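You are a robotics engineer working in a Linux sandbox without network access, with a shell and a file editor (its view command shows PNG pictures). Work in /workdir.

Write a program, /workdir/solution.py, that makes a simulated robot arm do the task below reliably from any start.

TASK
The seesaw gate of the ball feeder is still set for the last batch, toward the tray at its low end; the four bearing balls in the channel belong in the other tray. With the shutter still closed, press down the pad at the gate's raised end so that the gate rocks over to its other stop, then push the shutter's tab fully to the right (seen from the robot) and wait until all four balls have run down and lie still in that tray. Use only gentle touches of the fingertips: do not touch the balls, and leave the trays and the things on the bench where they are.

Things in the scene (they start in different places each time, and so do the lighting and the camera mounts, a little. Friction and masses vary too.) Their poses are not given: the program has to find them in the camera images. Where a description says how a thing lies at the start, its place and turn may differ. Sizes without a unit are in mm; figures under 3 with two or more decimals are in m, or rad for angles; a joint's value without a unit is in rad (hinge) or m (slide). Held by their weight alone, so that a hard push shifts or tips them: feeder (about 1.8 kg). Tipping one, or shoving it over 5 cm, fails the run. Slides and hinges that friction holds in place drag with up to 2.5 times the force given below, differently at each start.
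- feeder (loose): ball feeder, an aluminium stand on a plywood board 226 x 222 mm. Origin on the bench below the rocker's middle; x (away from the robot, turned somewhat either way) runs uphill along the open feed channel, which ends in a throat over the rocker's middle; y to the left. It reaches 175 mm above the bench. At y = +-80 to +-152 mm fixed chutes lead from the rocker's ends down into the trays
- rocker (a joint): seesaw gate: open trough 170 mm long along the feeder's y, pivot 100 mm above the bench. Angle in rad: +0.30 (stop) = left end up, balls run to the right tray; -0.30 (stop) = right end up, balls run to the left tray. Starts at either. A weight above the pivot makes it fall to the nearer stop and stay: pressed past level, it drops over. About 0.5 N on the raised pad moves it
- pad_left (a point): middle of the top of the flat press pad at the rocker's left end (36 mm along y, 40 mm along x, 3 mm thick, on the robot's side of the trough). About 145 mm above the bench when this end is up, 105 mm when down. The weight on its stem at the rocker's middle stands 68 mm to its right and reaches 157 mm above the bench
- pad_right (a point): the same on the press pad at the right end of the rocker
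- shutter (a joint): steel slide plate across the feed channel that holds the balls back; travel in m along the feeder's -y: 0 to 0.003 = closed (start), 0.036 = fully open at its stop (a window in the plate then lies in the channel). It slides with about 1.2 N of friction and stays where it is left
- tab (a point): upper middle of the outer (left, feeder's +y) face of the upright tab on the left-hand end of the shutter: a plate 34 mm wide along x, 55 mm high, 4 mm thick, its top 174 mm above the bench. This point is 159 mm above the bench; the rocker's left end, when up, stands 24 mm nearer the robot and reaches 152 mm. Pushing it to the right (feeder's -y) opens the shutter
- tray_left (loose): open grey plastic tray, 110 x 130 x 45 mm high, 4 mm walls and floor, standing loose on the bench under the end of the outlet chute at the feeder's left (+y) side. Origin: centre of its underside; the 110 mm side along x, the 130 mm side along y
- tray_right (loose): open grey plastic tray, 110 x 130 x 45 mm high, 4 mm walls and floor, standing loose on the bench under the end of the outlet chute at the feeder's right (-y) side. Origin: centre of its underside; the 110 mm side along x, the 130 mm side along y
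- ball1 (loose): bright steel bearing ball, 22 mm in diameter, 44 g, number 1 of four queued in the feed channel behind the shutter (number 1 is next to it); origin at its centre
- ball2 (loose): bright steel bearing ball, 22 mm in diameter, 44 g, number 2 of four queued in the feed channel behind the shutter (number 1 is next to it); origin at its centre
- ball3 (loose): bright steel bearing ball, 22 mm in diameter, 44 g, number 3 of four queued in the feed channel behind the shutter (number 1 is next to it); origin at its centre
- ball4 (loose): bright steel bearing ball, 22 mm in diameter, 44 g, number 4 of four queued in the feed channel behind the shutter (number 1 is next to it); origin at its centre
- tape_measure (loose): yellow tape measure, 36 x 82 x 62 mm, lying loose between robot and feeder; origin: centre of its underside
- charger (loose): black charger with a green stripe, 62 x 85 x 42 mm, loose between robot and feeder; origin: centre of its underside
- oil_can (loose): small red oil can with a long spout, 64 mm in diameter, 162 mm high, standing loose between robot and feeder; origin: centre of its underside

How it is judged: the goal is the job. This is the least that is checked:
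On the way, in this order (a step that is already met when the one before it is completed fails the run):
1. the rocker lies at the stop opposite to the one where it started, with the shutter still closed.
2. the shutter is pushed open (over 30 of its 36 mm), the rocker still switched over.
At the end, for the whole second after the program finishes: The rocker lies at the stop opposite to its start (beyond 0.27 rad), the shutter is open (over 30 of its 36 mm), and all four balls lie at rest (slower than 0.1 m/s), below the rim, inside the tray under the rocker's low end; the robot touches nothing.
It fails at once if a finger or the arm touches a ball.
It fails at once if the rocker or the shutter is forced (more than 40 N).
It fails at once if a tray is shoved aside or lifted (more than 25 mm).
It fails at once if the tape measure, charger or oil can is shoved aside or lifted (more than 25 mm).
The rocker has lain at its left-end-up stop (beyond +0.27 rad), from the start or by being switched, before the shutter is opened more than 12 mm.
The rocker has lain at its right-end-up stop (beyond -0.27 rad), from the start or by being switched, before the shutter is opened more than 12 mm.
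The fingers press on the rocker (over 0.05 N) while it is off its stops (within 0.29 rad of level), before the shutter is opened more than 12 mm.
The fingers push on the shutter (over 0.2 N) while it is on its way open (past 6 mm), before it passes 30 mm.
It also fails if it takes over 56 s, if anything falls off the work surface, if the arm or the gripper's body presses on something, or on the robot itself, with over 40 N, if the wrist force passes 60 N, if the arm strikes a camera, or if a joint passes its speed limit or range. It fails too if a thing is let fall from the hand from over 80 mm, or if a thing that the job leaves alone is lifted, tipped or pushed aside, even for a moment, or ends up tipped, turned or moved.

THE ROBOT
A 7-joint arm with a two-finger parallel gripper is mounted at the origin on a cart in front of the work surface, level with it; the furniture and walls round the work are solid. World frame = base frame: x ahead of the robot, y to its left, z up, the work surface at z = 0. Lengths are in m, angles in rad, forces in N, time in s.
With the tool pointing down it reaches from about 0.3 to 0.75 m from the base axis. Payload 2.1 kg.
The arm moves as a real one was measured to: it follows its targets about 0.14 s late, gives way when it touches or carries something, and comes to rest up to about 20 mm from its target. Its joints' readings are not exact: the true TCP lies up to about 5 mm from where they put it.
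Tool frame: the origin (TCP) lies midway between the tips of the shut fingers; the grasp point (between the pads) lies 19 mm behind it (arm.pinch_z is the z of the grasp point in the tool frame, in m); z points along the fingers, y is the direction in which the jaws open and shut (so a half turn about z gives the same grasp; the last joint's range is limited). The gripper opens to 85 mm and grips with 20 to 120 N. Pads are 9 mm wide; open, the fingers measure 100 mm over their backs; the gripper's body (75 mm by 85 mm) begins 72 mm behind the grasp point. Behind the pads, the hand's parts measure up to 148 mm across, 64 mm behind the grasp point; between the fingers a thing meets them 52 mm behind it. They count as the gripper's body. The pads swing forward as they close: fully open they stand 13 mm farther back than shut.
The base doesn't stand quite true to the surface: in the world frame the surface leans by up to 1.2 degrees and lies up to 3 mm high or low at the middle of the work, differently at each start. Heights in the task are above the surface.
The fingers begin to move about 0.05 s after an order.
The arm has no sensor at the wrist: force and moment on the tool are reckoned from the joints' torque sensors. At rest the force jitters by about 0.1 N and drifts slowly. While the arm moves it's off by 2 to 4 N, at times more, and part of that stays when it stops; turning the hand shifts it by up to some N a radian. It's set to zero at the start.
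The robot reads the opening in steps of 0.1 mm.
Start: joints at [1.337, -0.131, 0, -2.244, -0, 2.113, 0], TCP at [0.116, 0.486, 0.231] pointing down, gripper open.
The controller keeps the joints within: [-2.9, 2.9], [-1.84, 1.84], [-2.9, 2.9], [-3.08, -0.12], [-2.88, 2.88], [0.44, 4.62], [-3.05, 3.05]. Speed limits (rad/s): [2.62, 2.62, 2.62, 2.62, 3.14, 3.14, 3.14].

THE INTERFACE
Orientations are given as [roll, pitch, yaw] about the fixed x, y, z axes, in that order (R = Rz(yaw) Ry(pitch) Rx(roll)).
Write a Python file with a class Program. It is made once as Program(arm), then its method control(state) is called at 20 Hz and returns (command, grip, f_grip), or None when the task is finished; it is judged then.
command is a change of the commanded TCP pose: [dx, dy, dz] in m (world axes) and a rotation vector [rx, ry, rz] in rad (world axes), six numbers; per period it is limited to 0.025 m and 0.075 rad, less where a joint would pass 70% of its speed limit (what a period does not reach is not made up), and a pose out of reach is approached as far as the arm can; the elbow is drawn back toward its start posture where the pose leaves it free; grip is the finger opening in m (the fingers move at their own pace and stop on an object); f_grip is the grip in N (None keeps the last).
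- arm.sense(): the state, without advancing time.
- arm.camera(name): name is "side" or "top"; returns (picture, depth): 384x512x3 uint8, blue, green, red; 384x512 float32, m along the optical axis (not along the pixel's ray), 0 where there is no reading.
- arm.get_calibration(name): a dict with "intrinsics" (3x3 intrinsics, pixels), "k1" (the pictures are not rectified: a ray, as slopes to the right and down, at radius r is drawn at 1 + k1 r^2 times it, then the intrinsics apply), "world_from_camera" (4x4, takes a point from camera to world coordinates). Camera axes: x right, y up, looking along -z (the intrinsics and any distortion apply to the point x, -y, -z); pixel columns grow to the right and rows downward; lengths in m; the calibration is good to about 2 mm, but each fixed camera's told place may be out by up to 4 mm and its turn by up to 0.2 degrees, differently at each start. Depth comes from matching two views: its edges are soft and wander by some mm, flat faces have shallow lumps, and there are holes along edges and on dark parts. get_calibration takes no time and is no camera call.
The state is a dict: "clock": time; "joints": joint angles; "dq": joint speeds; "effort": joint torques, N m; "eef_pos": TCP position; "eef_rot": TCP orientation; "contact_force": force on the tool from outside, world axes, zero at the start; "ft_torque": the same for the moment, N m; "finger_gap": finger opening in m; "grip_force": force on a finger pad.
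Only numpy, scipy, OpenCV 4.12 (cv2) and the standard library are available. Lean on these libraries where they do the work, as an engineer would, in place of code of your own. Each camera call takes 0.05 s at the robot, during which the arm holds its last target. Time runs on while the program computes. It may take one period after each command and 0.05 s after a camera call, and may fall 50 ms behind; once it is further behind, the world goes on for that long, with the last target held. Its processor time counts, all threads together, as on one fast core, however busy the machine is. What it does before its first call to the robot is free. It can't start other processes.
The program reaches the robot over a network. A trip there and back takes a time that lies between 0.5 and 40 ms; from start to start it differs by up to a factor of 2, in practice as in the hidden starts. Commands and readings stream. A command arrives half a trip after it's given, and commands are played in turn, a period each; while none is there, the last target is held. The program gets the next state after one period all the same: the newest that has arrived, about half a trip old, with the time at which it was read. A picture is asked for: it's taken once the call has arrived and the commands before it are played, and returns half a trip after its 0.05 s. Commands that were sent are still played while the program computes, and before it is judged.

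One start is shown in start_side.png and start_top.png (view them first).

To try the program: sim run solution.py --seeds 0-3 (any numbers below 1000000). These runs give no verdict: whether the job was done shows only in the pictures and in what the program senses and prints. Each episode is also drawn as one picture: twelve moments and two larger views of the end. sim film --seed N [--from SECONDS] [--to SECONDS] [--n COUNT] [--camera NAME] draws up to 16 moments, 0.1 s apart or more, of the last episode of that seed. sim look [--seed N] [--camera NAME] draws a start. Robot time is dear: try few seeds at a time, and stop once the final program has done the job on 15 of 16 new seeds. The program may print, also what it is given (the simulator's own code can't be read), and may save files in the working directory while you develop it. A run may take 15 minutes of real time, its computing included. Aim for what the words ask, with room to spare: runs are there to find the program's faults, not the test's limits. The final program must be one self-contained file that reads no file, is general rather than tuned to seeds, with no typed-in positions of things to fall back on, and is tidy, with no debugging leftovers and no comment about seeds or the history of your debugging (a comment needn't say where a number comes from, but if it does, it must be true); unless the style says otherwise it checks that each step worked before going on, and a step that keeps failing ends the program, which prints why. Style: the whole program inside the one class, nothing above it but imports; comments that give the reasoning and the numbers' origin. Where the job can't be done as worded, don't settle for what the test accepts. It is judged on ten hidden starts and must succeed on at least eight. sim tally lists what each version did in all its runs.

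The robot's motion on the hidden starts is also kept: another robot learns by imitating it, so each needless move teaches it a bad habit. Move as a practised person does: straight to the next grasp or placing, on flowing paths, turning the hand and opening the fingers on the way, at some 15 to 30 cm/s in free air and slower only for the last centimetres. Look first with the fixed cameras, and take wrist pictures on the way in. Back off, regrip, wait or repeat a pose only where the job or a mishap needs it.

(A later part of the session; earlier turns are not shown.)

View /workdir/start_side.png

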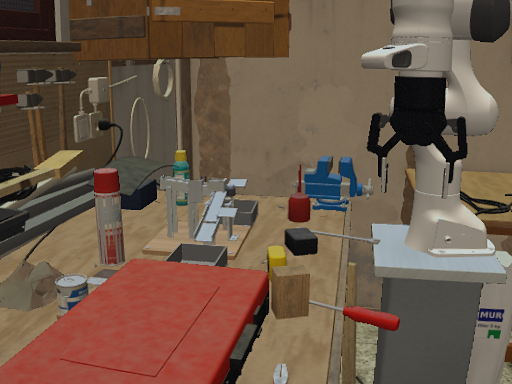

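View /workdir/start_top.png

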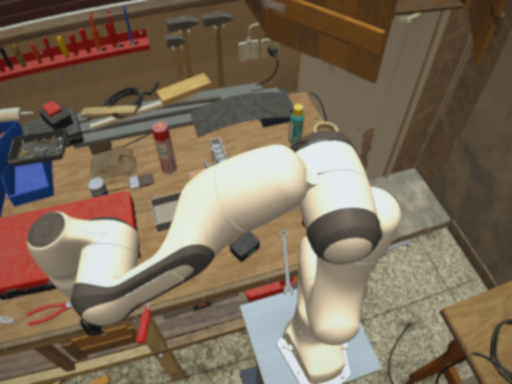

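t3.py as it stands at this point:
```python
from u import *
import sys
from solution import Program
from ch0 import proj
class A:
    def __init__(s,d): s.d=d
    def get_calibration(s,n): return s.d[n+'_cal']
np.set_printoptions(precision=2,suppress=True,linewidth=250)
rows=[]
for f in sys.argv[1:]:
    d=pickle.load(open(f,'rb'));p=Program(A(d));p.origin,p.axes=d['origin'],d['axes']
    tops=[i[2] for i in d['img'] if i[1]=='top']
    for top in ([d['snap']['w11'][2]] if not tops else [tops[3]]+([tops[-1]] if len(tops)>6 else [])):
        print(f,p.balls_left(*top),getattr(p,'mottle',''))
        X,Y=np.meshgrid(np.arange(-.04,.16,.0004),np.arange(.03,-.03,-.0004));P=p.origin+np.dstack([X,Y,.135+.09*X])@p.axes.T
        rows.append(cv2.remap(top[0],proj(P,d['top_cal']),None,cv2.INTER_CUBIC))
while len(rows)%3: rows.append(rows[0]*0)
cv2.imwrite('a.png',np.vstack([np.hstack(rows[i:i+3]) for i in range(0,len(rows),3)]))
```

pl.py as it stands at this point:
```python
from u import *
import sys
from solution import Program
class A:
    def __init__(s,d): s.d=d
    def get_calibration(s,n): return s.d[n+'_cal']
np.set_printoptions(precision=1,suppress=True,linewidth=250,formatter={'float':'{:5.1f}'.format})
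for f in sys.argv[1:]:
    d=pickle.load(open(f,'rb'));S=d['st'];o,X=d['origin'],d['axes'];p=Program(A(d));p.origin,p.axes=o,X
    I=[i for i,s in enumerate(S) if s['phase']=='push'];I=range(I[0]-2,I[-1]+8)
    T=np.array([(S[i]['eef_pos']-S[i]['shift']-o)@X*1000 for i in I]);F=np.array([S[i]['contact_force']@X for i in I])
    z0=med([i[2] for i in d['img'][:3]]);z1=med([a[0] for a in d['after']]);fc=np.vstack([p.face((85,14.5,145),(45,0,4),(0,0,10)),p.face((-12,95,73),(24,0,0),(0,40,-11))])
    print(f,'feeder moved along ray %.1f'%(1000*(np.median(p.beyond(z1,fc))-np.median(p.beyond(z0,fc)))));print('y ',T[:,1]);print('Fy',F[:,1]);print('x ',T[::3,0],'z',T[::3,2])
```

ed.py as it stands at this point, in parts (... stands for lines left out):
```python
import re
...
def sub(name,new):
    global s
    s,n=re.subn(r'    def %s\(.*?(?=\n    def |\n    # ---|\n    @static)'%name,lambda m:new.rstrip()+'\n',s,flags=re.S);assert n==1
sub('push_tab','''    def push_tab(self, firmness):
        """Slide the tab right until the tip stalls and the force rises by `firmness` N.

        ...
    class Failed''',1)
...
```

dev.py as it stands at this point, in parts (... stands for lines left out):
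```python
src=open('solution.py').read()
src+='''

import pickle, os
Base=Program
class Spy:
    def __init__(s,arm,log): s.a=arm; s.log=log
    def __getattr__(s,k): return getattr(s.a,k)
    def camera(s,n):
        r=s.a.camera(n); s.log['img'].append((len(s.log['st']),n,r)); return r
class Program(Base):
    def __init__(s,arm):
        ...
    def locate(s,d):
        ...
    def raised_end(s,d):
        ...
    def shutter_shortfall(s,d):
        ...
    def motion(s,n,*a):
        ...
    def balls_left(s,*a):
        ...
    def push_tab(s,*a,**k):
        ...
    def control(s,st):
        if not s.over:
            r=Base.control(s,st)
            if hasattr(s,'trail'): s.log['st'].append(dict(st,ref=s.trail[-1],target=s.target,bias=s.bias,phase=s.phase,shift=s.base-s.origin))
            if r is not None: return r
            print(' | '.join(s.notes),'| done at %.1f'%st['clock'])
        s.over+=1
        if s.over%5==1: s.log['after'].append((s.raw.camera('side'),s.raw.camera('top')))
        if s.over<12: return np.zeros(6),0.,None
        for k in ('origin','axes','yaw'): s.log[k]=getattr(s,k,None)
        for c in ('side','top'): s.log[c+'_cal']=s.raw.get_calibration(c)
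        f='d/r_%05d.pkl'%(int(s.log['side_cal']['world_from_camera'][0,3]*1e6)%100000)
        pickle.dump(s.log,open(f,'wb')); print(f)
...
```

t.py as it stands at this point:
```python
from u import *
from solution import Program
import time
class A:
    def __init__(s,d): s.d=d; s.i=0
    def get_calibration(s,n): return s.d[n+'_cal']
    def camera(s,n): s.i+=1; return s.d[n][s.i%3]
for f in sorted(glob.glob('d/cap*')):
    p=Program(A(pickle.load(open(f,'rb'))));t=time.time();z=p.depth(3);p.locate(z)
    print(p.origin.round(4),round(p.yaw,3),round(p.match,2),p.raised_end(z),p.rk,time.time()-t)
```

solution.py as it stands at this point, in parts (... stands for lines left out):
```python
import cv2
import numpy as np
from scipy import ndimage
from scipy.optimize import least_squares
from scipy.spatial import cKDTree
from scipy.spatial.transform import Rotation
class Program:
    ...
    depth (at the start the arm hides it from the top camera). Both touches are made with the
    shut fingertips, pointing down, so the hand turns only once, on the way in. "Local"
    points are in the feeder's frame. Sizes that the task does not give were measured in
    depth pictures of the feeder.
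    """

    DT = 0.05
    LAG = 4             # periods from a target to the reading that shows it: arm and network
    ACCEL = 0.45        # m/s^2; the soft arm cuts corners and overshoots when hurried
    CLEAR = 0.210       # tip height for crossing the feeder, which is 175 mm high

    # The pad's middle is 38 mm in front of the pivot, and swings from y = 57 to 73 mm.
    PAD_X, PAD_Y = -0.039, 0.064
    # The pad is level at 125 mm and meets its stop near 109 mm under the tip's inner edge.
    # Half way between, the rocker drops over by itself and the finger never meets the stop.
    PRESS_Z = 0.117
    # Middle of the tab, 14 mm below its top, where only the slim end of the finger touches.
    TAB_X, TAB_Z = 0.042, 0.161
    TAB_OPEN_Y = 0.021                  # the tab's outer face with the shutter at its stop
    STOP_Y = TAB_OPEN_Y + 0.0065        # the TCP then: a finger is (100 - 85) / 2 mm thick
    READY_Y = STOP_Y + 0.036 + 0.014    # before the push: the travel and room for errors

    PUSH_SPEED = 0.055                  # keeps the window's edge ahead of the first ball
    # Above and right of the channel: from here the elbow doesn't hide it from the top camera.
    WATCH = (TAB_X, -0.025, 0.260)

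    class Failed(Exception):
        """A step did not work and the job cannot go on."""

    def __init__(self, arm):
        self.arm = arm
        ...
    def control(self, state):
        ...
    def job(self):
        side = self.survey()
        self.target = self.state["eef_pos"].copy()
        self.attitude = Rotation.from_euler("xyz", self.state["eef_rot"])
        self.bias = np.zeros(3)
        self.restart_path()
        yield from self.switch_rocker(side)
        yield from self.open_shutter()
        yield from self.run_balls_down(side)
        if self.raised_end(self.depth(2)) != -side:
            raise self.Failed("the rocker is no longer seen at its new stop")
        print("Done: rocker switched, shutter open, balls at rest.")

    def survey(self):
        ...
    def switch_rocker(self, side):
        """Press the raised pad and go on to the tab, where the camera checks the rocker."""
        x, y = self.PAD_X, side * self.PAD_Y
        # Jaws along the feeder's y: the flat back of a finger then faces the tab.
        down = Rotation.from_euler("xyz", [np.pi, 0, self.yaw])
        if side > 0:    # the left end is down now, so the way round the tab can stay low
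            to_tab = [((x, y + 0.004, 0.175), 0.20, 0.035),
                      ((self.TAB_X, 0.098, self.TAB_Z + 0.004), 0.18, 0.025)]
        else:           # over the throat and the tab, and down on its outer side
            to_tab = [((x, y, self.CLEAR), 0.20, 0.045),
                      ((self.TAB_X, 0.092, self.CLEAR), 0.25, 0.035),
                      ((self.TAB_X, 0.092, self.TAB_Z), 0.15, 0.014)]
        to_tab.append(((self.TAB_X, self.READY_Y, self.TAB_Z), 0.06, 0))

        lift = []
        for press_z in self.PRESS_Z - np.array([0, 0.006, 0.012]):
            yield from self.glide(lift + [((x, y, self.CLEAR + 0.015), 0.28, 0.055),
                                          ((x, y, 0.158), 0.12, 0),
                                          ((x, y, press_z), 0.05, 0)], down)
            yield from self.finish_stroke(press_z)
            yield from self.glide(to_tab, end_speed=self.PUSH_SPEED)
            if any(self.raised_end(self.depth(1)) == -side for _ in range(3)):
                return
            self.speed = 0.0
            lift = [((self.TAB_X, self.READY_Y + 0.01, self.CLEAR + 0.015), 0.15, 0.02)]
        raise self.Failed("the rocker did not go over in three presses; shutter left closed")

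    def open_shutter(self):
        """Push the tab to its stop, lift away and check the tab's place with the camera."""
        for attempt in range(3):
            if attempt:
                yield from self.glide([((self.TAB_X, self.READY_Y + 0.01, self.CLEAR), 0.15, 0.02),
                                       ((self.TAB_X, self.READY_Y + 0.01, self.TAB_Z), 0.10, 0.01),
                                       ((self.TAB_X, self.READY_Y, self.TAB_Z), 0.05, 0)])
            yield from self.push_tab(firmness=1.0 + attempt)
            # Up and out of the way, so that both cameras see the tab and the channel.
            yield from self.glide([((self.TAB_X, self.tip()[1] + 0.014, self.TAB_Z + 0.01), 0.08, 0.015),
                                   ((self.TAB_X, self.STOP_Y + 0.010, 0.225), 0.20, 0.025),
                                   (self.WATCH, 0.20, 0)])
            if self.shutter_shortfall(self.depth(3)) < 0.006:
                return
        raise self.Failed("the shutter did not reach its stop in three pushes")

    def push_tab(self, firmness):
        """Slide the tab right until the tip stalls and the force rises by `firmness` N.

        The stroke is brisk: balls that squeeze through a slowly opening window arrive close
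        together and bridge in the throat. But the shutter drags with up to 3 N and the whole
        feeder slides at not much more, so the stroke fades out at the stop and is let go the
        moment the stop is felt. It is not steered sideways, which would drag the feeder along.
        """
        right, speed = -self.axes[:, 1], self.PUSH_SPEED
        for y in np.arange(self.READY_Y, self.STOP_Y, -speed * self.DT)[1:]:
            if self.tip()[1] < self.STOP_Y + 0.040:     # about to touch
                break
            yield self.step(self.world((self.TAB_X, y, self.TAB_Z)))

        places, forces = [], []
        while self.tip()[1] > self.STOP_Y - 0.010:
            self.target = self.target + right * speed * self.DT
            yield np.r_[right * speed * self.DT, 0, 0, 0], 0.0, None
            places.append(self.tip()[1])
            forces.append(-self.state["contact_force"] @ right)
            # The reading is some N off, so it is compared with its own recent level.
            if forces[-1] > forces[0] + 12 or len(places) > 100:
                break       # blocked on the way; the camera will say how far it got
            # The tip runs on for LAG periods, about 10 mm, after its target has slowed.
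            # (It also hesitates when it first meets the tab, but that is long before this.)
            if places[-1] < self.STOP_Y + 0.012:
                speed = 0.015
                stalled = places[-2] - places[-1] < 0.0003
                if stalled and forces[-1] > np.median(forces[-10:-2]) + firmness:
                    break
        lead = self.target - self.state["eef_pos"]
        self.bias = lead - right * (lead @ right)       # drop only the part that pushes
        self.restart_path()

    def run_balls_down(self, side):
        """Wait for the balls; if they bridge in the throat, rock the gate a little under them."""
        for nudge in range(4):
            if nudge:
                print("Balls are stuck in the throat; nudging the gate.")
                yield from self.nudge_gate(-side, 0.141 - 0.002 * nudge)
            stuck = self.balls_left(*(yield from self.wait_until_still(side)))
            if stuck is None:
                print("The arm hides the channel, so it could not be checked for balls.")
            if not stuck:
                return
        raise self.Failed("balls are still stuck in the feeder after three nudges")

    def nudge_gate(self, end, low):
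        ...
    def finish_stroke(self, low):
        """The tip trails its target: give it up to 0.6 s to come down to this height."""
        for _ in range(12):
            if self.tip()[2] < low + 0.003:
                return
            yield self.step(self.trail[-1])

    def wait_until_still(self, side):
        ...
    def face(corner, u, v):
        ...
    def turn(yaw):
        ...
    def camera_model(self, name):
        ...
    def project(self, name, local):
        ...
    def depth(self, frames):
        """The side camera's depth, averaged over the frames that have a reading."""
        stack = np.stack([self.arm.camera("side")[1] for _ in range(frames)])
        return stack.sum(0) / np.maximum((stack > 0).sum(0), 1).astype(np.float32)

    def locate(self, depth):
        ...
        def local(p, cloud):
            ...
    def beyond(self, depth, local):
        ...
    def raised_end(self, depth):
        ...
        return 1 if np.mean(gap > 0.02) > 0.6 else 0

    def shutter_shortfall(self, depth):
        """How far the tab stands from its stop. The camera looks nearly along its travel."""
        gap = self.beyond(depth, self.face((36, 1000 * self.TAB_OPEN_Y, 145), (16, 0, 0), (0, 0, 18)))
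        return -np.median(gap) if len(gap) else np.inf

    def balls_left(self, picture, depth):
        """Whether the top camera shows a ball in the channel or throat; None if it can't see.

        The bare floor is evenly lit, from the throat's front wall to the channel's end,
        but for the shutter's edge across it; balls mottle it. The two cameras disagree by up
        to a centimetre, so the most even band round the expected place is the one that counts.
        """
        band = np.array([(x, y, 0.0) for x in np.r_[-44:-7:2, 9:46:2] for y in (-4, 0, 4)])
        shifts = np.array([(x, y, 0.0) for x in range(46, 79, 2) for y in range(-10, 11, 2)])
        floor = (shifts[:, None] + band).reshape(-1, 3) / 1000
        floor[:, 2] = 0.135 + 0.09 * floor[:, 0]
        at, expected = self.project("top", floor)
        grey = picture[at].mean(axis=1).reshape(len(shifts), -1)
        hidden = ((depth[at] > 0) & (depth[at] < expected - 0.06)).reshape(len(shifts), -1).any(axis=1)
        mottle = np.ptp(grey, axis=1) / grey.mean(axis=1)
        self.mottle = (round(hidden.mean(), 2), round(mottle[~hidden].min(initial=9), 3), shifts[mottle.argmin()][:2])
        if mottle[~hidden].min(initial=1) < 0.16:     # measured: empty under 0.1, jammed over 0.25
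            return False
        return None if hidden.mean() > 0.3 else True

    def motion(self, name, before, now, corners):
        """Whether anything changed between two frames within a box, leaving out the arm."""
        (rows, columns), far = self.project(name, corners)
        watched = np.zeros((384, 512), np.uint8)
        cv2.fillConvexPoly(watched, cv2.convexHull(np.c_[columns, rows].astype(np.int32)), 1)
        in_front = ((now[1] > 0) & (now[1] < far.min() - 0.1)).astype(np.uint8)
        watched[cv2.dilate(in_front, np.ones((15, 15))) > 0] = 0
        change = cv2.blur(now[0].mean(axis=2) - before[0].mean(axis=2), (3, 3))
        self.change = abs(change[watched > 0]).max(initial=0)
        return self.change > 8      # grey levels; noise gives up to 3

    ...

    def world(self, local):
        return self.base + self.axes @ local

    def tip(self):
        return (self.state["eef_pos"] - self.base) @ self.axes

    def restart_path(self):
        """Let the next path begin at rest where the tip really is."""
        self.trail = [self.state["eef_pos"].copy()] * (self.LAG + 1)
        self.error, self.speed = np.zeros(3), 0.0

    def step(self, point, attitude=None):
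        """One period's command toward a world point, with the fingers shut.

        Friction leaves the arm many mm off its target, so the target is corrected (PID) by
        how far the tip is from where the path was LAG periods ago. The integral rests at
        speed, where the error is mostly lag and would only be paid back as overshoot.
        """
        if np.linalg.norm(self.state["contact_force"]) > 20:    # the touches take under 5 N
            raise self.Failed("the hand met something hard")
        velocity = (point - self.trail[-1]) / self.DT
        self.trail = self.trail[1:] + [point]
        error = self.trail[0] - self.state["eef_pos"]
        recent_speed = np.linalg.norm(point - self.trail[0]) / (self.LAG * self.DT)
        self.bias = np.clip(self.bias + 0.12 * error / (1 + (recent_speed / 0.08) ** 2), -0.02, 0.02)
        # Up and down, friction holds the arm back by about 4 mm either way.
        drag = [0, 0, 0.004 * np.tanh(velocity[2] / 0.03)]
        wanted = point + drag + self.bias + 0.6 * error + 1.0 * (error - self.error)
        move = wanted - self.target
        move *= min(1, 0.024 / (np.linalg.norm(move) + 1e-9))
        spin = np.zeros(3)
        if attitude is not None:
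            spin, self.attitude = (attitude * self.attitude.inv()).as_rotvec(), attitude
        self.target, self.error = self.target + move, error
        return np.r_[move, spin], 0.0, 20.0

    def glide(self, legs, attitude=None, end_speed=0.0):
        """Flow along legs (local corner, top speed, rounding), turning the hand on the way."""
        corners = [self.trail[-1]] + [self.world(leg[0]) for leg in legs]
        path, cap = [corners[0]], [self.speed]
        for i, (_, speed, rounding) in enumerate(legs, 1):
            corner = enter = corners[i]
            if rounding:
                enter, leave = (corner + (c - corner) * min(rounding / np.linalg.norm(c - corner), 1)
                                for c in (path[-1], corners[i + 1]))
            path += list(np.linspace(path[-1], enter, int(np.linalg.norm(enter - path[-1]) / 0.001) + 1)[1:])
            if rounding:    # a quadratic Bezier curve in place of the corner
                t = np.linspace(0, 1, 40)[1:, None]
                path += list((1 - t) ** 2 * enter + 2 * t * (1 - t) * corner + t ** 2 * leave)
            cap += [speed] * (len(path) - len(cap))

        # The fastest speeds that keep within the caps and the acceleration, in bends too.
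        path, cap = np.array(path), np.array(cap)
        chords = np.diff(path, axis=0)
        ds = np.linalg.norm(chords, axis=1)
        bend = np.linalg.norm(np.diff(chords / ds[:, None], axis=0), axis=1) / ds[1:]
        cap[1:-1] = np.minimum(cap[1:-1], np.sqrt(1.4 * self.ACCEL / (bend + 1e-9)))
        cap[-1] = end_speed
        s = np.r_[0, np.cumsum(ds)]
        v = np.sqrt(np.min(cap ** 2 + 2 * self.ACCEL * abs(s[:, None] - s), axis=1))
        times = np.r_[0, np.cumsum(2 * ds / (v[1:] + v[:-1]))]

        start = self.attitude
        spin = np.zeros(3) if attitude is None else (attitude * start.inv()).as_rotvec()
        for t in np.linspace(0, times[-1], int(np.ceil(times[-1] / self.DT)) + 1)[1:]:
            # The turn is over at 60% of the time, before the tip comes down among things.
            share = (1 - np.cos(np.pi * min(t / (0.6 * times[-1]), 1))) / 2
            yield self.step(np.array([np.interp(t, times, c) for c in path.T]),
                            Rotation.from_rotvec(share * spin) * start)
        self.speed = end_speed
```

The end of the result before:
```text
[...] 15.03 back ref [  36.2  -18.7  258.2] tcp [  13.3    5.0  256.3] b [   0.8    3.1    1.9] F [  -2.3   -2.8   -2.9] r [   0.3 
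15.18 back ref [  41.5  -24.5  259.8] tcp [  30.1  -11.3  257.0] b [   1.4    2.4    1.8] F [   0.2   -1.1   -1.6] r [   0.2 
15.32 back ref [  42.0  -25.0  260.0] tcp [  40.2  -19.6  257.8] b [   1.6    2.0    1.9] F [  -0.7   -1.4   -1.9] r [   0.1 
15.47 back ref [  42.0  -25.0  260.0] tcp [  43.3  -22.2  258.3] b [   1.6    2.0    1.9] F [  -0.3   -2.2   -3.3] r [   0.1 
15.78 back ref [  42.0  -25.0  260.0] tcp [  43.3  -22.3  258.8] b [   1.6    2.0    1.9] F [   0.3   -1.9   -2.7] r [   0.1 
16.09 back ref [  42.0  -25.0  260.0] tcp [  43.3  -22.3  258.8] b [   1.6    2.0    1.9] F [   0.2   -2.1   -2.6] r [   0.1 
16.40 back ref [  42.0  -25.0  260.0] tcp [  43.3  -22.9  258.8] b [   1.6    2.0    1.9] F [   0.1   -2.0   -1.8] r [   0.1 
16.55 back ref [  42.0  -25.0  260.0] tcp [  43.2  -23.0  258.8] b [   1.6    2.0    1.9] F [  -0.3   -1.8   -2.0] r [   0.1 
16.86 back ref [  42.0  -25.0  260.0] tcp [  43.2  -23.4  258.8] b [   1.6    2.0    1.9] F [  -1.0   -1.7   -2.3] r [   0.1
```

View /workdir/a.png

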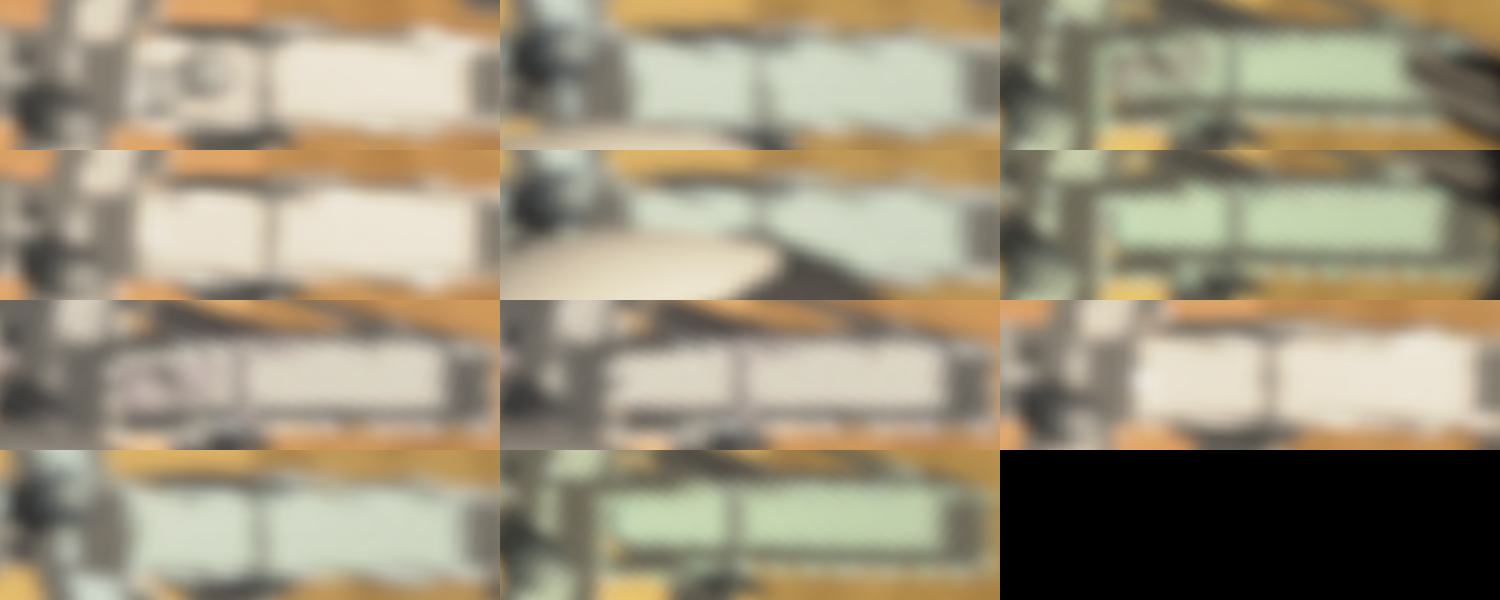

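```bash
cd /workdir; cat > ed3.py <<'E'
import re
s=open('solution.py').read()
def sub(name,new):
    global s
    s,n=re.subn(r'    def %s\(.*?(?=\n    def |\n    # ---|\n    @static)'%name,lambda m:new.rstrip()+'\n',s,flags=re.S);assert n==1
def rep(a,b):
    global s
    assert s.count(a)==1,a
    s=s.replace(a,b)
rep("np.r_[-44:-7:2, 9:46:2] for y in (-4, 0, 4)","np.r_[-42:-7:2, 9:70:3] for y in (-3, 0, 3)")
rep("LAG = 4             # periods from a target","LAG = 0.2           # s from a target")
rep("runs on for LAG periods, about 10 mm,","runs on for LAG, about 11 mm,")
sub('restart_path','''    def restart_path(self):
        """Let the next path begin at rest where the tip really is."""
        self.point = self.state["eef_pos"].copy()
        self.trail = [np.r_[self.state["clock"] - self.DT, self.point]]
        self.error, self.speed = np.zeros(3), 0.0
''')
rep('''        velocity = (point - self.trail[-1]) / self.DT
        self.trail = self.trail[1:] + [point]
        error = self.trail[0] - self.state["eef_pos"]
        recent_speed = np.linalg.norm(point - self.trail[0]) / (self.LAG * self.DT)
''','''        velocity, self.point = (point - self.point) / self.DT, point
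        self.trail = self.trail[-8:] + [np.r_[self.state["clock"], point]]
        times, *coordinates = np.transpose(self.trail)
        due = np.array([np.interp(self.state["clock"] - self.LAG, times, c) for c in coordinates])
        error = due - self.state["eef_pos"]
        recent_speed = np.linalg.norm(point - due) / self.LAG
''')
rep("path was LAG periods ago","path was LAG ago")
s=s.replace("self.step(self.trail[-1])","self.step(self.point)").replace("corners = [self.trail[-1]]","corners = [self.point]")
rep('''for _ in range(frames)])
''','''for _ in range(frames)])
        self.state = self.arm.sense()       # the arm has moved on meanwhile
''')
open('solution.py','w').write(s)
E
python3 ed3.py; sed -i 's/ref=s.trail\[-1\]/ref=s.point/' dev.py; python3 dev.py; sed -i 's/def get_calibration(s,n)/def sense(s): pass\n    def get_calibration(s,n)/' t.py; python3 t3.py old/*; rm d/r_*; sim run trial.py --seeds 4-9; python3 pl.py d/r_*; python3 ev.py d/r_*
```

View /workdir/a.png

```text
old/r_10162.pkl True (np.float64(0.0), np.float64(0.314), array([62.,  8.]))
old/r_30461.pkl False (np.float64(0.0), np.float64(0.058), array([64., -2.]))
old/r_35076.pkl None (np.float64(0.66), np.float64(0.352), array([50.,  0.]))
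old/run_10162.pkl False (np.float64(0.0), np.float64(0.031), array([66., -4.]))
old/run_30461.pkl False (np.float64(0.29), np.float64(0.088), array([64.,  4.]))
old/run_35076.pkl False (np.float64(0.01), np.float64(0.065), array([54.,  2.]))
old/s_r_00860.pkl True (np.float64(0.0), np.float64(0.307), array([68.,  6.]))
old/s_r_00860.pkl False (np.float64(0.0), np.float64(0.04), array([56.,  0.]))
old/s_r_10162.pkl False (np.float64(0.0), np.float64(0.04), array([66., -2.]))
old/s_r_30461.pkl False (np.float64(0.0), np.float64(0.053), array([62.,  2.]))
old/s_r_35076.pkl False (np.float64(0.0), np.float64(0.067), array([54.,  2.]))
seed 4: ran (13.56 s, 0.09 s of it while the program computed)
  peaks (forces smoothed over 0.04 s; joint_speed as a share of its limit): {'wrist_N': 3.95, 'joint_speed': 0.23}
  printed:
    pose [ 0.51  -0.001  0.001] -0.2 match 0.83
    Done: rocker switched, shutter open, balls at rest.
    end -1 (n190 1.00 0.00) | end 1 (n107 0.00 0.99) | stop y 26.4 t 7.8 | short 1.8 | s2 | t0 | s1 | t0 | s1 | t0 | chan False (np.float64(0.0), np.float64(0.071), array([50., -4.])) | end 1 (n169 0.00 0.99) | done at 10.8
    d/r_22963.pkl
seed 5: ran (12.74 s, 0.07 s of it while the program computed)
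  peaks (forces smoothed over 0.04 s; joint_speed as a share of its limit): {'wrist_N': 3.93, 'joint_speed': 0.23}
  printed:
    pose [ 0.553 -0.003 -0.003] 0.16 match 0.82
    Done: rocker switched, shutter open, balls at rest.
    end 1 (n158 0.01 0.96) | end -1 (n188 1.00 0.00) | stop y 29.5 t 7.0 | short 0.2 | s0 | t3 | s0 | t1 | s3 | t1 | chan False (np.float64(0.23), np.float64(0.086), array([60., -2.])) | end -1 (n190 1.00 0.00) | done at 9.9
    d/r_40765.pkl
seed 6: ran (12.51 s, 0.21 s of it while the program computed)
  peaks (forces smoothed over 0.04 s; joint_speed as a share of its limit): {'wrist_N': 3.35, 'joint_speed': 0.23}
  printed:
    pose [0.516 0.016 0.003] -0.07 match 0.82
    Done: rocker switched, shutter open, balls at rest.
    end 1 (n127 0.06 0.88) | end -1 (n190 1.00 0.00) | stop y 25.3 t 6.9 | short 1.0 | s1 | t0 | s0 | t0 | s1 | t0 | chan False (np.float64(0.0), np.float64(0.053), array([60., -2.])) | end -1 (n190 1.00 0.00) | done at 9.8
    d/r_20037.pkl
seed 7: ran (13.78 s, 0.23 s of it while the program computed)
  peaks (forces smoothed over 0.04 s; joint_speed as a share of its limit): {'wrist_N': 2.71, 'joint_speed': 0.24}
  printed:
    pose [0.529 0.027 0.001] -0.14 match 0.85
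    Done: rocker switched, shutter open, balls at rest.
    end -1 (n190 1.00 0.00) | end 1 (n110 0.01 0.98) | stop y 24.7 t 8.0 | short -0.8 | s1 | t0 | s1 | t0 | s1 | t0 | chan False (np.float64(0.0), np.float64(0.062), array([58., -2.])) | end 1 (n137 0.03 0.92) | done at 11.0
    d/r_07826.pkl
seed 8: ran (13.08 s, 0.07 s of it while the program computed)
  peaks (forces smoothed over 0.04 s; joint_speed as a share of its limit): {'wrist_N': 4.83, 'joint_speed': 0.21}
  printed:
    pose [0.471 0.085 0.001] 0.14 match 0.83
    Done: rocker switched, shutter open, balls at rest.
    end -1 (n190 1.00 0.00) | end 1 (n158 0.01 0.99) | stop y 28.3 t 7.6 | short 1.1 | s1 | t0 | s1 | t0 | s1 | t0 | chan False (np.float64(0.0), np.float64(0.054), array([58., -4.])) | end 1 (n171 0.01 0.98) | done at 10.4
    d/r_41337.pkl
seed 9: ran (13.82 s, 0.11 s of it while the program computed)
  peaks (forces smoothed over 0.04 s; joint_speed as a share of its limit): {'wrist_N': 4.26, 'joint_speed': 0.21}
  printed:
    pose [ 0.562  0.008 -0.008] 0.14 match 0.86
    Done: rocker switched, shutter open, balls at rest.
    end -1 (n190 1.00 0.00) | end 1 (n129 0.05 0.89) | stop y 26.3 t 8.1 | short 0.2 | s1 | t0 | s1 | t0 | s0 | t1 | chan False (np.float64(0.0), np.float64(0.073), array([64., -8.])) | end 1 (n144 0.02 0.96) | done at 11.0
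    d/r_33970.pkl
seed 4 drawn, picture: /workdir/pics/film_26_4.png
seed 5 drawn, picture: /workdir/pics/film_26_5.png
seed 6 drawn, picture: /workdir/pics/film_26_6.png
seed 7 drawn, picture: /workdir/pics/film_26_7.png
seed 8 drawn, picture: /workdir/pics/film_26_8.png
seed 9 drawn, picture: /workdir/pics/film_26_9.png
6 run
d/r_07826.pkl feeder moved along ray 0.5
y  [ 88.7  88.9  88.8  84.4  82.2  79.2  75.7  72.5  69.9  67.9  66.0  63.9  61.4  59.0  56.7  54.5  52.1  49.6  46.9  44.2  41.4  38.6  35.8  32.9  30.4  28.3  26.7  25.6  24.8  24.7  24.7  24.7  24.7  24.9  25.0  25.2  25.8]
Fy [ -2.4  -1.7  -2.0  -0.8   1.1   0.3  -1.0  -1.4  -0.6  -1.1  -1.7  -1.0  -1.3   0.3   1.8   2.5   1.4   2.4   1.9   2.5   2.3   0.8   0.6   1.3   1.7   1.3   1.1   2.0   1.8   1.9   2.3   2.5   1.9   0.2  -1.3  -2.7  -3.2]
x  [ 40.6  43.6  47.0  48.4  45.1  44.8  44.8  44.8  44.7  44.7  44.7  44.7  45.3] z [174.8 155.9 158.2 160.0 158.9 158.9 158.9 158.9 158.9 158.9 158.8 159.0 161.5]
d/r_20037.pkl feeder moved along ray -0.9
y  [ 90.8  90.8  89.3  79.8  76.4  73.5  71.2  69.6  68.5  67.5  66.0  63.6  60.5  57.7  55.2  52.9  50.8  48.6  46.3  43.8  41.2  38.5  35.6  32.8  30.3  28.4  26.9  25.9  25.3  25.4  25.3  25.3  25.5  25.8  26.0  26.6  27.6]
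Fy [ -2.2  -0.7  -1.0  -1.9  -4.1  -2.0  -1.8  -1.1  -0.5  -1.1  -0.6  -1.3   0.5   1.5   2.4   1.6   1.1   1.9   1.7   2.4   1.5  -0.5  -0.5   0.8   1.3   0.4   1.3   0.7   2.6   1.6   2.4   2.4   0.7  -1.1  -1.9  -3.2  -4.4]
x  [ 28.3  45.0  46.0  46.6  47.6  47.6  47.6  47.6  47.6  47.6  47.6  47.6  47.1] z [165.3 155.4 157.0 158.2 158.8 158.8 158.8 158.8 158.9 158.9 158.9 159.1 162.8]
d/r_22963.pkl feeder moved along ray -0.2
y  [ 88.8  89.2  89.3  84.8  82.5  79.5  76.0  72.8  70.2  68.2  66.3  64.2  61.7  59.3  57.5  55.6  53.7  51.6  49.2  46.7  44.0  41.1  38.2  35.3  32.4  29.9  27.8  26.7  26.4  26.4  26.4  26.5  26.8  26.9  27.2  28.0]
Fy [  4.9   3.8   3.2   5.6   6.8   6.2   3.9   5.2   5.3   5.8   6.9   5.4   5.4   7.0   8.0   7.9   8.6   9.1   9.4   9.6   9.7  10.1   8.7   8.1   8.6   8.3   7.6   8.4   9.3   9.7  10.0   9.6   6.9   6.4   6.5   5.0]
x  [ 41.2  43.6  47.1  48.6  45.0  44.6  44.6  44.5  44.4  44.3  44.3  44.3] z [175.0 155.8 157.9 160.3 159.2 159.1 159.1 159.1 159.1 159.1 159.2 159.6]
d/r_33970.pkl feeder moved along ray 1.2
y  [ 92.3  92.1  91.7  86.6  83.9  80.4  76.4  72.7  69.8  67.7  65.9  64.1  61.9  59.7  57.8  56.1  54.3  52.3  50.0  47.5  44.8  42.0  39.1  36.2  33.4  30.9  28.8  27.5  26.8  26.4  26.3  26.1  26.1  26.6  27.3  28.2  29.4]
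Fy [ -1.5  -0.1   0.0  -0.5   0.9  -0.2  -0.1  -0.6  -0.8  -0.1   0.2   0.1  -0.1   2.5   3.8   3.9   2.1   2.6   3.6   2.8   4.2   2.3   2.6   3.6   3.2   2.4   1.7   1.9   3.9   4.9   3.6   3.2   2.4  -0.4  -0.9  -1.6  -2.7]
x  [ 40.0  42.7  44.3  45.0  45.0  44.9  44.8  44.7  44.6  44.4  44.3  44.4  45.0] z [175.7 155.4 157.9 159.5 159.5 159.5 159.5 159.6 159.6 159.7 159.7 159.7 161.7]
d/r_40765.pkl feeder moved along ray 0.4
y  [ 92.4  92.2  90.2  79.1  75.5  72.5  70.2  68.7  67.8  67.1  65.7  63.4  60.8  58.2  55.4  52.7  49.9  47.2  44.4  41.7  39.0  36.3  33.7  31.3  30.1  29.7  29.8  29.7  29.7  29.7  29.6  29.6  29.5  29.3  29.1  29.5  29.9  30.5  31.5]
Fy [ -1.7  -1.0   0.0  -1.5  -1.0  -2.0  -1.5  -1.9  -1.2  -1.1   0.5   2.0   2.6   3.4   0.6   1.1   1.3   1.0   2.1   1.8   1.5   3.6   2.5   2.0   2.4   2.4   1.1   1.7   1.8   2.0   2.4   2.7   3.2   3.1   1.6  -1.3  -2.1  -2.8  -4.0]
x  [ 27.4  44.5  44.5  45.2  44.9  44.4  44.0  43.4  43.0  42.9  42.9  42.9  43.0] z [165.4 156.1 157.6 158.9 159.0 159.2 159.4 159.7 159.9 160.0 159.9 160.0 160.3]
d/r_41337.pkl feeder moved along ray -0.1
y  [ 89.0  89.2  89.0  84.0  81.4  78.0  74.3  71.2  68.9  67.1  65.5  63.5  61.5  59.9  58.3  56.5  54.5  52.2  49.6  46.8  44.0  41.0  38.0  35.1  32.3  29.9  28.4  28.4  28.3  28.3  28.3  28.3  28.2  28.4  28.7  28.8  29.0  29.8]
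Fy [  4.1   3.3   3.2   5.5   6.9   7.0   8.5   6.9   5.4   5.1   5.7   5.8   8.3   9.1   8.4   8.2   9.2   9.2   9.2   9.6  10.5  10.0   8.5   8.6   7.9   8.7  10.2   8.6   8.8   9.0   9.2   9.8  10.4   7.9   5.8   5.1   4.3   3.6]
x  [ 41.8  42.8  45.0  46.6  46.6  46.6  46.6  46.5  46.5  46.4  46.4  46.4  46.9] z [174.4 156.6 158.0 159.2 159.3 159.3 159.3 159.3 159.3 159.3 159.3 159.3 161.2]
d/r_07826.pkl feeder shift px 0.08 -0.10 c 0.84 pad x -39.0 -35.0 |y| 62.0 68.0 zmin 116.0 pre y 89.0 push x,z [ 44.7 158.8] [ 45.1 158.9]
d/r_20037.pkl feeder shift px 0.11 -0.12 c 0.93 pad x -39.0 -33.0 |y| 60.0 69.0 zmin 117.0 pre y 89.0 push x,z [ 47.6 158.8] [ 47.6 158.9]
d/r_22963.pkl feeder shift px -0.14 -0.19 c 0.96 pad x -40.0 -35.0 |y| 62.0 68.0 zmin 117.0 pre y 89.0 push x,z [ 44.3 159.1] [ 45.  159.2]
d/r_33970.pkl feeder shift px 0.20 -0.02 c 1.08 pad x -40.0 -34.0 |y| 62.0 68.0 zmin 116.0 pre y 92.0 push x,z [ 44.3 159.5] [ 45.  159.7]
d/r_40765.pkl feeder shift px 0.02 -0.09 c 1.04 pad x -40.0 -33.0 |y| 60.0 69.0 zmin 116.0 pre y 91.0 push x,z [ 42.9 159. ] [ 44.9 160. ]
d/r_41337.pkl feeder shift px 0.18 -0.09 c 0.91 pad x -40.0 -36.0 |y| 64.0 67.0 zmin 117.0 pre y 89.0 push x,z [ 46.4 159.2] [ 46.6 159.3]
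```

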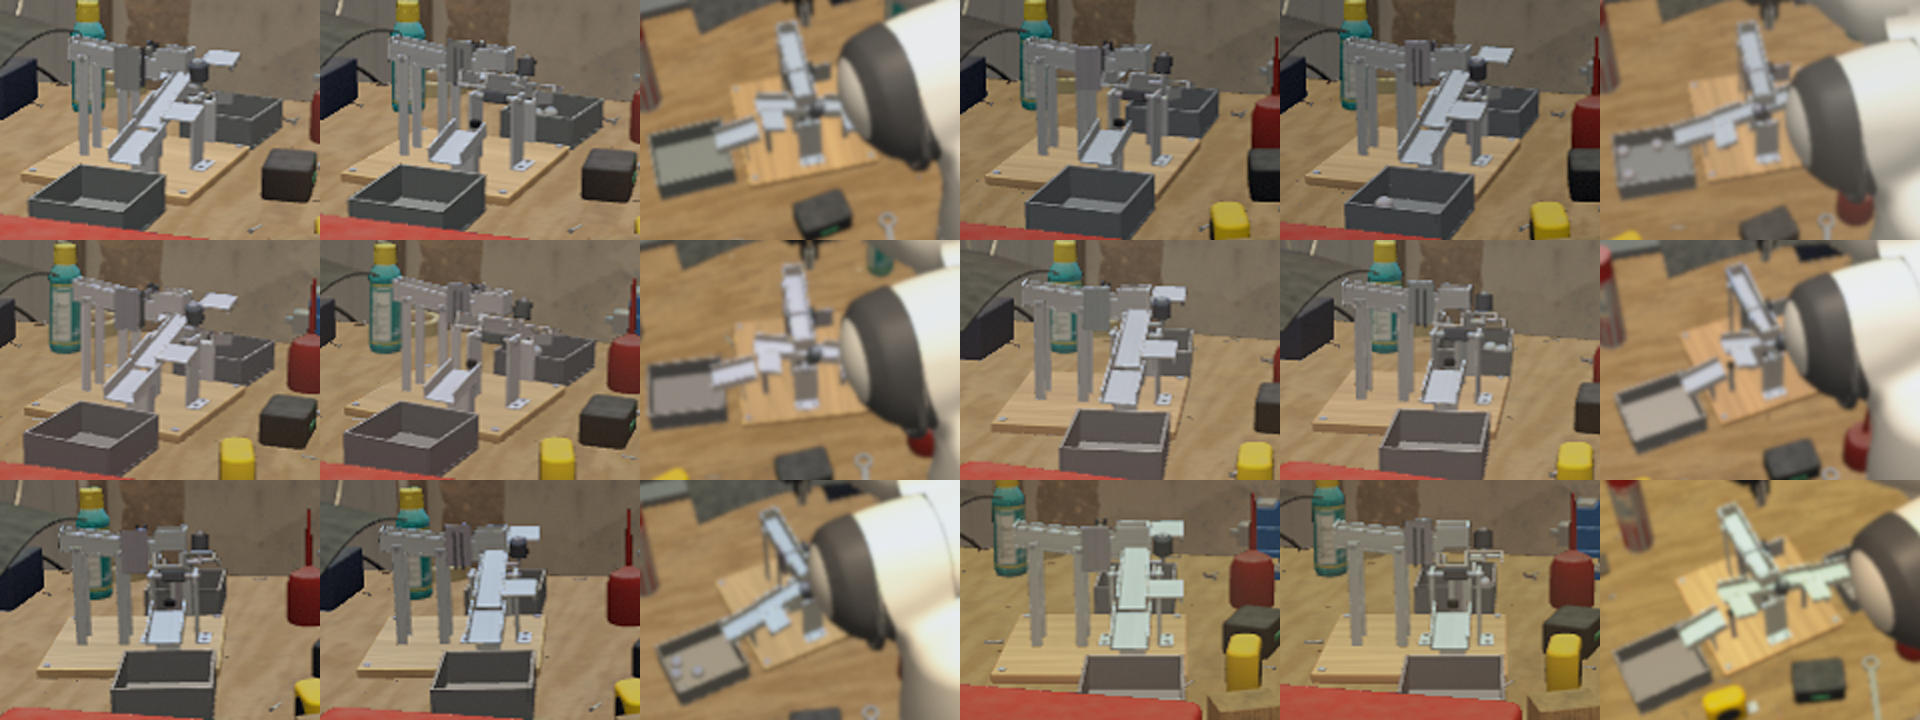

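```bash
cd /workdir; cat > ed4.py <<'E'
import re
s=open('solution.py').read()
def sub(name,new):
    global s
    s,n=re.subn(r'    def %s\(.*?(?=\n    def |\n    # ---|\n    @static)'%name,lambda m:new.rstrip()+'\n',s,flags=re.S);assert n==1
def rep(a,b):
    global s
    assert s.count(a)==1,a
    s=s.replace(a,b)
sub('balls_left','''    def balls_left(self, picture, depth):
        """Whether the top camera shows a ball in the channel or throat; None if it can't see.

        The bare floor is evenly lit from the throat's front wall to the channel's end, but
        for the shutter's edge across it; balls mottle it. The two cameras disagree by about a
        centimetre, so a band with a gap for that edge is tried all round the expected place.
        """
        band = np.array([(x, y, 0) for x in np.r_[-42:-7:2, 9:70:3] for y in (-3, 0, 3)])
        shifts = np.array([(x, y, 0) for x in range(42, 80, 2) for y in range(-14, 15, 2)])
        floor = (shifts[:, None] + band).reshape(-1, 3) / 1000
        floor[:, 2] = 0.135 + 0.09 * floor[:, 0]
        at, expected = self.project("top", floor)
        grey = picture[at].mean(axis=1).reshape(len(shifts), -1)
        gap = np.where(depth[at] > 0, depth[at] - expected, 0).reshape(grey.shape)
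        hidden = gap.min(axis=1) < -0.06                # behind the arm
        on_channel = np.median(gap, axis=1) < 0.04      # not on the bench beside it
        mottle = (np.ptp(grey, axis=1) / grey.mean(axis=1))[on_channel & ~hidden]
        if mottle.min(initial=1) < 0.18:    # measured: under 0.1 when empty, 0.3 when jammed
            return False
        return None if hidden.mean() > 0.2 else True
''')
rep('''            if stuck is None:
                print("The arm hides the channel, so it could not be checked for balls.")
''','''            if stuck is None:       # take the elbow farther out of the camera's way
                yield from self.glide([(np.add(self.WATCH, (0, -0.07, 0)), 0.20, 0)])
                stuck = self.balls_left(*(yield from self.wait_until_still(side)))
            if stuck is None:
                raise self.Failed("the arm hides the channel, so it can't be checked for balls")
''')
rep("WATCH = (TAB_X, -0.025, 0.260)","WATCH = (TAB_X, -0.045, 0.260)")
rep('''        self.change = abs(change[watched > 0]).max(initial=0)
        return self.change > 8      # grey levels; noise gives up to 3''','''        return abs(change[watched > 0]).max(initial=0) > 8      # grey levels; noise gives about 2''')
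rep("> 20:    # the touches take under 5 N","> 25:    # the touches take about 5 N")
rep('''    TAB_OPEN_Y = 0.021                  # the tab's outer face with the shutter at its stop
    STOP_Y = TAB_OPEN_Y + 0.0065        # the TCP then: a finger is (100 - 85) / 2 mm thick
''','''    TAB_OPEN_Y = 0.021                  # the tab's outer face with the shutter at its stop
    STOP_Y = TAB_OPEN_Y + 0.0065        # the TCP then, a fingertip's thickness further left
''')
rep("14 mm below its top","13 mm below its top")
rep('''        The stroke is brisk: balls that squeeze through a slowly opening window arrive close
        together and bridge in the throat. But the shutter drags with up to 3 N and the whole
        feeder slides at not much more, so the stroke fades out at the stop and is let go the
        moment the stop is felt. It is not steered sideways, which would drag the feeder along.''','''        The stroke is brisk, because balls let through a slowly opening window tend to bridge
        in the throat. But the shutter drags with up to 3 N and the whole feeder slides at not
        much more, so the stroke fades out at the stop and is let go as soon as the stop is
        felt. Once on the tab it is not steered sideways, which would drag the feeder along.''')
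rep('''PUSH_SPEED = 0.055                  # keeps the window's edge ahead of the first ball''','''PUSH_SPEED = 0.055                  # m/s; see push_tab''')
rep('''            # The reading is some N off, so it is compared with its own recent level.
''','''            # The reading is some N off, so it is only compared with its own earlier values.
''')
rep("< 0.006:\n                return","< 0.0055:     # the depth is good to 2 or 3 mm\n                return")
rep('''"Done: rocker switched, shutter open, balls at rest."''','''"Done: rocker switched, shutter open, channel and throat empty, nothing moving."''')
open('solution.py','w').write(s)
E
python3 ed4.py
python3 - <<'E'
s=open('dev.py').read()
s=s.replace("src=open('solution.py').read()","""src=open('solution.py').read()
src=src.replace("        if mottle.min(initial=1)","        self.mottle='%.2f %.3f'%(hidden.mean(),mottle.min(initial=1))\\n        if mottle.min(initial=1)")
src=src.replace("        return abs(change[","        self.change=abs(change[watched > 0]).max(initial=0)\\n        return abs(change[")""")
s=s.replace("""        for k in ('origin'""","""        if s.over==12: s.state=st; s.restart_path(); s.g=s.glide([((np.array([.32,-.44,.3])-s.base)@s.axes,.28,0)])
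        s.state=st; r=next(s.g,None)
        if r is not None: return r
        s.log['look']=s.raw.camera('top')
        for k in ('origin'""")
open('dev.py','w').write(s)
E
python3 dev.py; python3 t3.py old/* d/r_*; mv d/r_* old/ --backup=numbered
# first press too shallow, first push cut short
sed -e 's/np.array(\[0, 0.006, 0.012\])/np.array([-0.02, 0, 0.006])/' -e 's/^            if forces\[-1\] > forces\[0\] + 12/            if (firmness < 1.5 and places[-1] < 0.050) or forces[-1] > forces[0] + 12/' trial.py > retry.py; sim run retry.py --seeds 4-5;  sim run slow.py --seeds 10-10 >/dev/null 2>&1 && true
```

```text
old/r_10162.pkl True 
old/r_30461.pkl False 
old/r_35076.pkl None 
old/run_10162.pkl False 
old/run_30461.pkl False 
old/run_35076.pkl False 
old/s_r_00860.pkl True 
old/s_r_00860.pkl False 
old/s_r_10162.pkl False 
old/s_r_30461.pkl False 
old/s_r_35076.pkl False 
d/r_07826.pkl False 
d/r_20037.pkl False 
d/r_22963.pkl False 
d/r_33970.pkl False 
d/r_40765.pkl False 
d/r_41337.pkl False 
seed 4: stopped at 24.73 s: the program stopped with an error, or used up its computing time (24.73 s, 0.09 s of it while the program computed)
  peaks (forces smoothed over 0.04 s; joint_speed as a share of its limit): {'wrist_N': 24.66, 'joint_speed': 0.24}
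  printed:
    Traceback (most recent call last):
      File "/workdir/retry.py", line 470, in control
        s.state=st; r=next(s.g,None)
                      ~~~~^^^^^^^^^^
      File "/workdir/retry.py", line 430, in glide
        yield self.step(np.array([np.interp(t, times, c) for c in path.T]),
              ~~~~~~~~~^^^^^^^^^^^^^^^^^^^^^^^^^^^^^^^^^^^^^^^^^^^^^^^^^^^^
      File "/workdir/retry.py", line 380, in step
        raise self.Failed("the hand met something hard")
    program.Program.Failed: the hand met something hard
    pose [ 0.51  -0.001  0.001] -0.2 match 0.83
    Done: rocker switched, shutter open, channel and throat empty, nothing moving.
    end -1 (n190 1.00 0.00) | end -1 (n178 0.99 0.00) | end -1 (n187 1.00 0.00) | end -1 (n190 1.00 0.00) | end 1 (n119 0.00 0.99) | stop y 47.8 t 11.9 | short 19.8 | stop y 17.1 t 17.8 | short -10.5 | s0 | t0 | s0 | t0 | s1 | t0 | chan False 0.00 0.050 | end 1 (n181 0.00 0.98) | done at 20.9
seed 5: stopped at 21.53 s: the program stopped with an error, or used up its computing time (21.53 s, 0.09 s of it while the program computed)
  peaks (forces smoothed over 0.04 s; joint_speed as a share of its limit): {'wrist_N': 25.39, 'joint_speed': 0.25}
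  printed:
    Traceback (most recent call last):
      File "/workdir/retry.py", line 470, in control
        s.state=st; r=next(s.g,None)
                      ~~~~^^^^^^^^^^
      File "/workdir/retry.py", line 430, in glide
        yield self.step(np.array([np.interp(t, times, c) for c in path.T]),
              ~~~~~~~~~^^^^^^^^^^^^^^^^^^^^^^^^^^^^^^^^^^^^^^^^^^^^^^^^^^^^
      File "/workdir/retry.py", line 380, in step
        raise self.Failed("the hand met something hard")
    program.Program.Failed: the hand met something hard
    pose [ 0.553 -0.003 -0.003] 0.16 match 0.82
    Done: rocker switched, shutter open, channel and throat empty, nothing moving.
    end 1 (n158 0.01 0.96) | end 1 (n116 0.03 0.93) | end 1 (n136 0.01 0.97) | end 1 (n103 0.08 0.90) | end -1 (n190 1.00 0.00) | stop y 49.5 t 9.8 | short 15.8 | stop y 29.7 t 14.6 | short 1.2 | s0 | t0 | s1 | t1 | s1 | t0 | chan False 0.14 0.084 | end -1 (n190 1.00 0.00) | done at 17.7
seed 4 drawn, picture: /workdir/pics/film_28_4.png
seed 5 drawn, picture: /workdir/pics/film_28_5.png
2 run
```

View /workdir/pics/film_28_5.png

```bash
cd /workdir; cat > ed5.py <<'E'
import re
s=open('solution.py').read()
def sub(name,new):
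    global s
    s,n=re.subn(r'    def %s\(.*?(?=\n    def |\n    # ---|\n    @static)'%name,lambda m:new.rstrip()+'\n',s,flags=re.S);assert n==1
sub('open_shutter','''    def open_shutter(self):
        """Push the tab to its stop, lift away and check the tab's place with the camera."""
        x, z = self.TAB_X, self.TAB_Z
        stop, doubt = self.STOP_Y, 0.008        # the camera's and the arm's errors together
        for attempt in range(3):
            if attempt:
                yield from self.glide([((x, self.READY_Y + 0.01, self.CLEAR + 0.01), 0.20, 0.03),
                                       ((x, self.READY_Y + 0.01, z), 0.12, 0.01),
                                       ((x, self.READY_Y, z), 0.06, 0)], end_speed=self.PUSH_SPEED)
            yield from self.push_tab(stop, doubt)
            reached = self.tip()[1]
            yield from self.glide([((x, reached + 0.014, z + 0.01), 0.08, 0.015),
                                   ((x, reached + 0.010, 0.225), 0.20, 0.025),
                                   (self.WATCH, 0.20, 0)])
            shortfall = self.shutter_shortfall(self.depth(3))
            if shortfall < 0.0055:              # the depth is good to about 3 mm
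                return
            stop, doubt = reached - shortfall, 0.003
        raise self.Failed("the shutter did not reach its stop in three pushes")
''')
sub('push_tab','''    def push_tab(self, stop, doubt):
        """Slide the tab right until the tip is stopped, within `doubt` of y = `stop`.

        The stroke is brisk, because balls let through a slowly opening window tend to bridge
        in the throat. But the shutter drags with up to 3 N and the whole feeder slides at not
        much more, so the stroke fades out at the stop and is let go as soon as the stop is
        felt. Once on the tab it is not steered sideways, which would drag the feeder along.
        """
        right, speed = -self.axes[:, 1], self.PUSH_SPEED
        for y in np.arange(self.READY_Y, self.STOP_Y, -speed * self.DT)[1:]:
            if self.tip()[1] < self.STOP_Y + 0.040:     # about to touch
                break
            yield self.step(self.world((self.TAB_X, y, self.TAB_Z)))

        places, forces = [], []
        while self.tip()[1] > stop - doubt:
            self.target = self.target + right * speed * self.DT
            yield np.r_[right * speed * self.DT, 0, 0, 0], 0.0, None
            places.append(self.tip()[1])
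            # The force reading is some N off, so it is only compared with its earlier values.
            forces.append(-self.state["contact_force"] @ right)
            if forces[-1] > forces[0] + 12 or len(places) > 100:
                raise self.Failed("the shutter is blocked")
            if places[-1] < stop + 0.012:       # the tip runs on for LAG, which makes 11 mm
                speed = 0.015
            if places[-1] < stop + doubt and len(places) > 3:
                # Friction in the joints may halt the tip too, but briefly and without force.
                bumped = places[-2] - places[-1] < 0.0003 and forces[-1] > np.median(forces[-10:-2]) + 1
                if bumped or places[-4] - places[-1] < 0.0004:
                    break
        lead = self.target - self.state["eef_pos"]
        self.bias = lead - right * (lead @ right)       # drop only the part that pushes
        self.restart_path()
''')
a='''        return -np.median(gap) if len(gap) else np.inf
'''
assert a in s
s=s.replace(a,'''        if not len(gap):
            raise self.Failed("the side camera does not show the shutter's tab")
        return -np.median(gap)
''')
open('solution.py','w').write(s)
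E
python3 ed5.py
```

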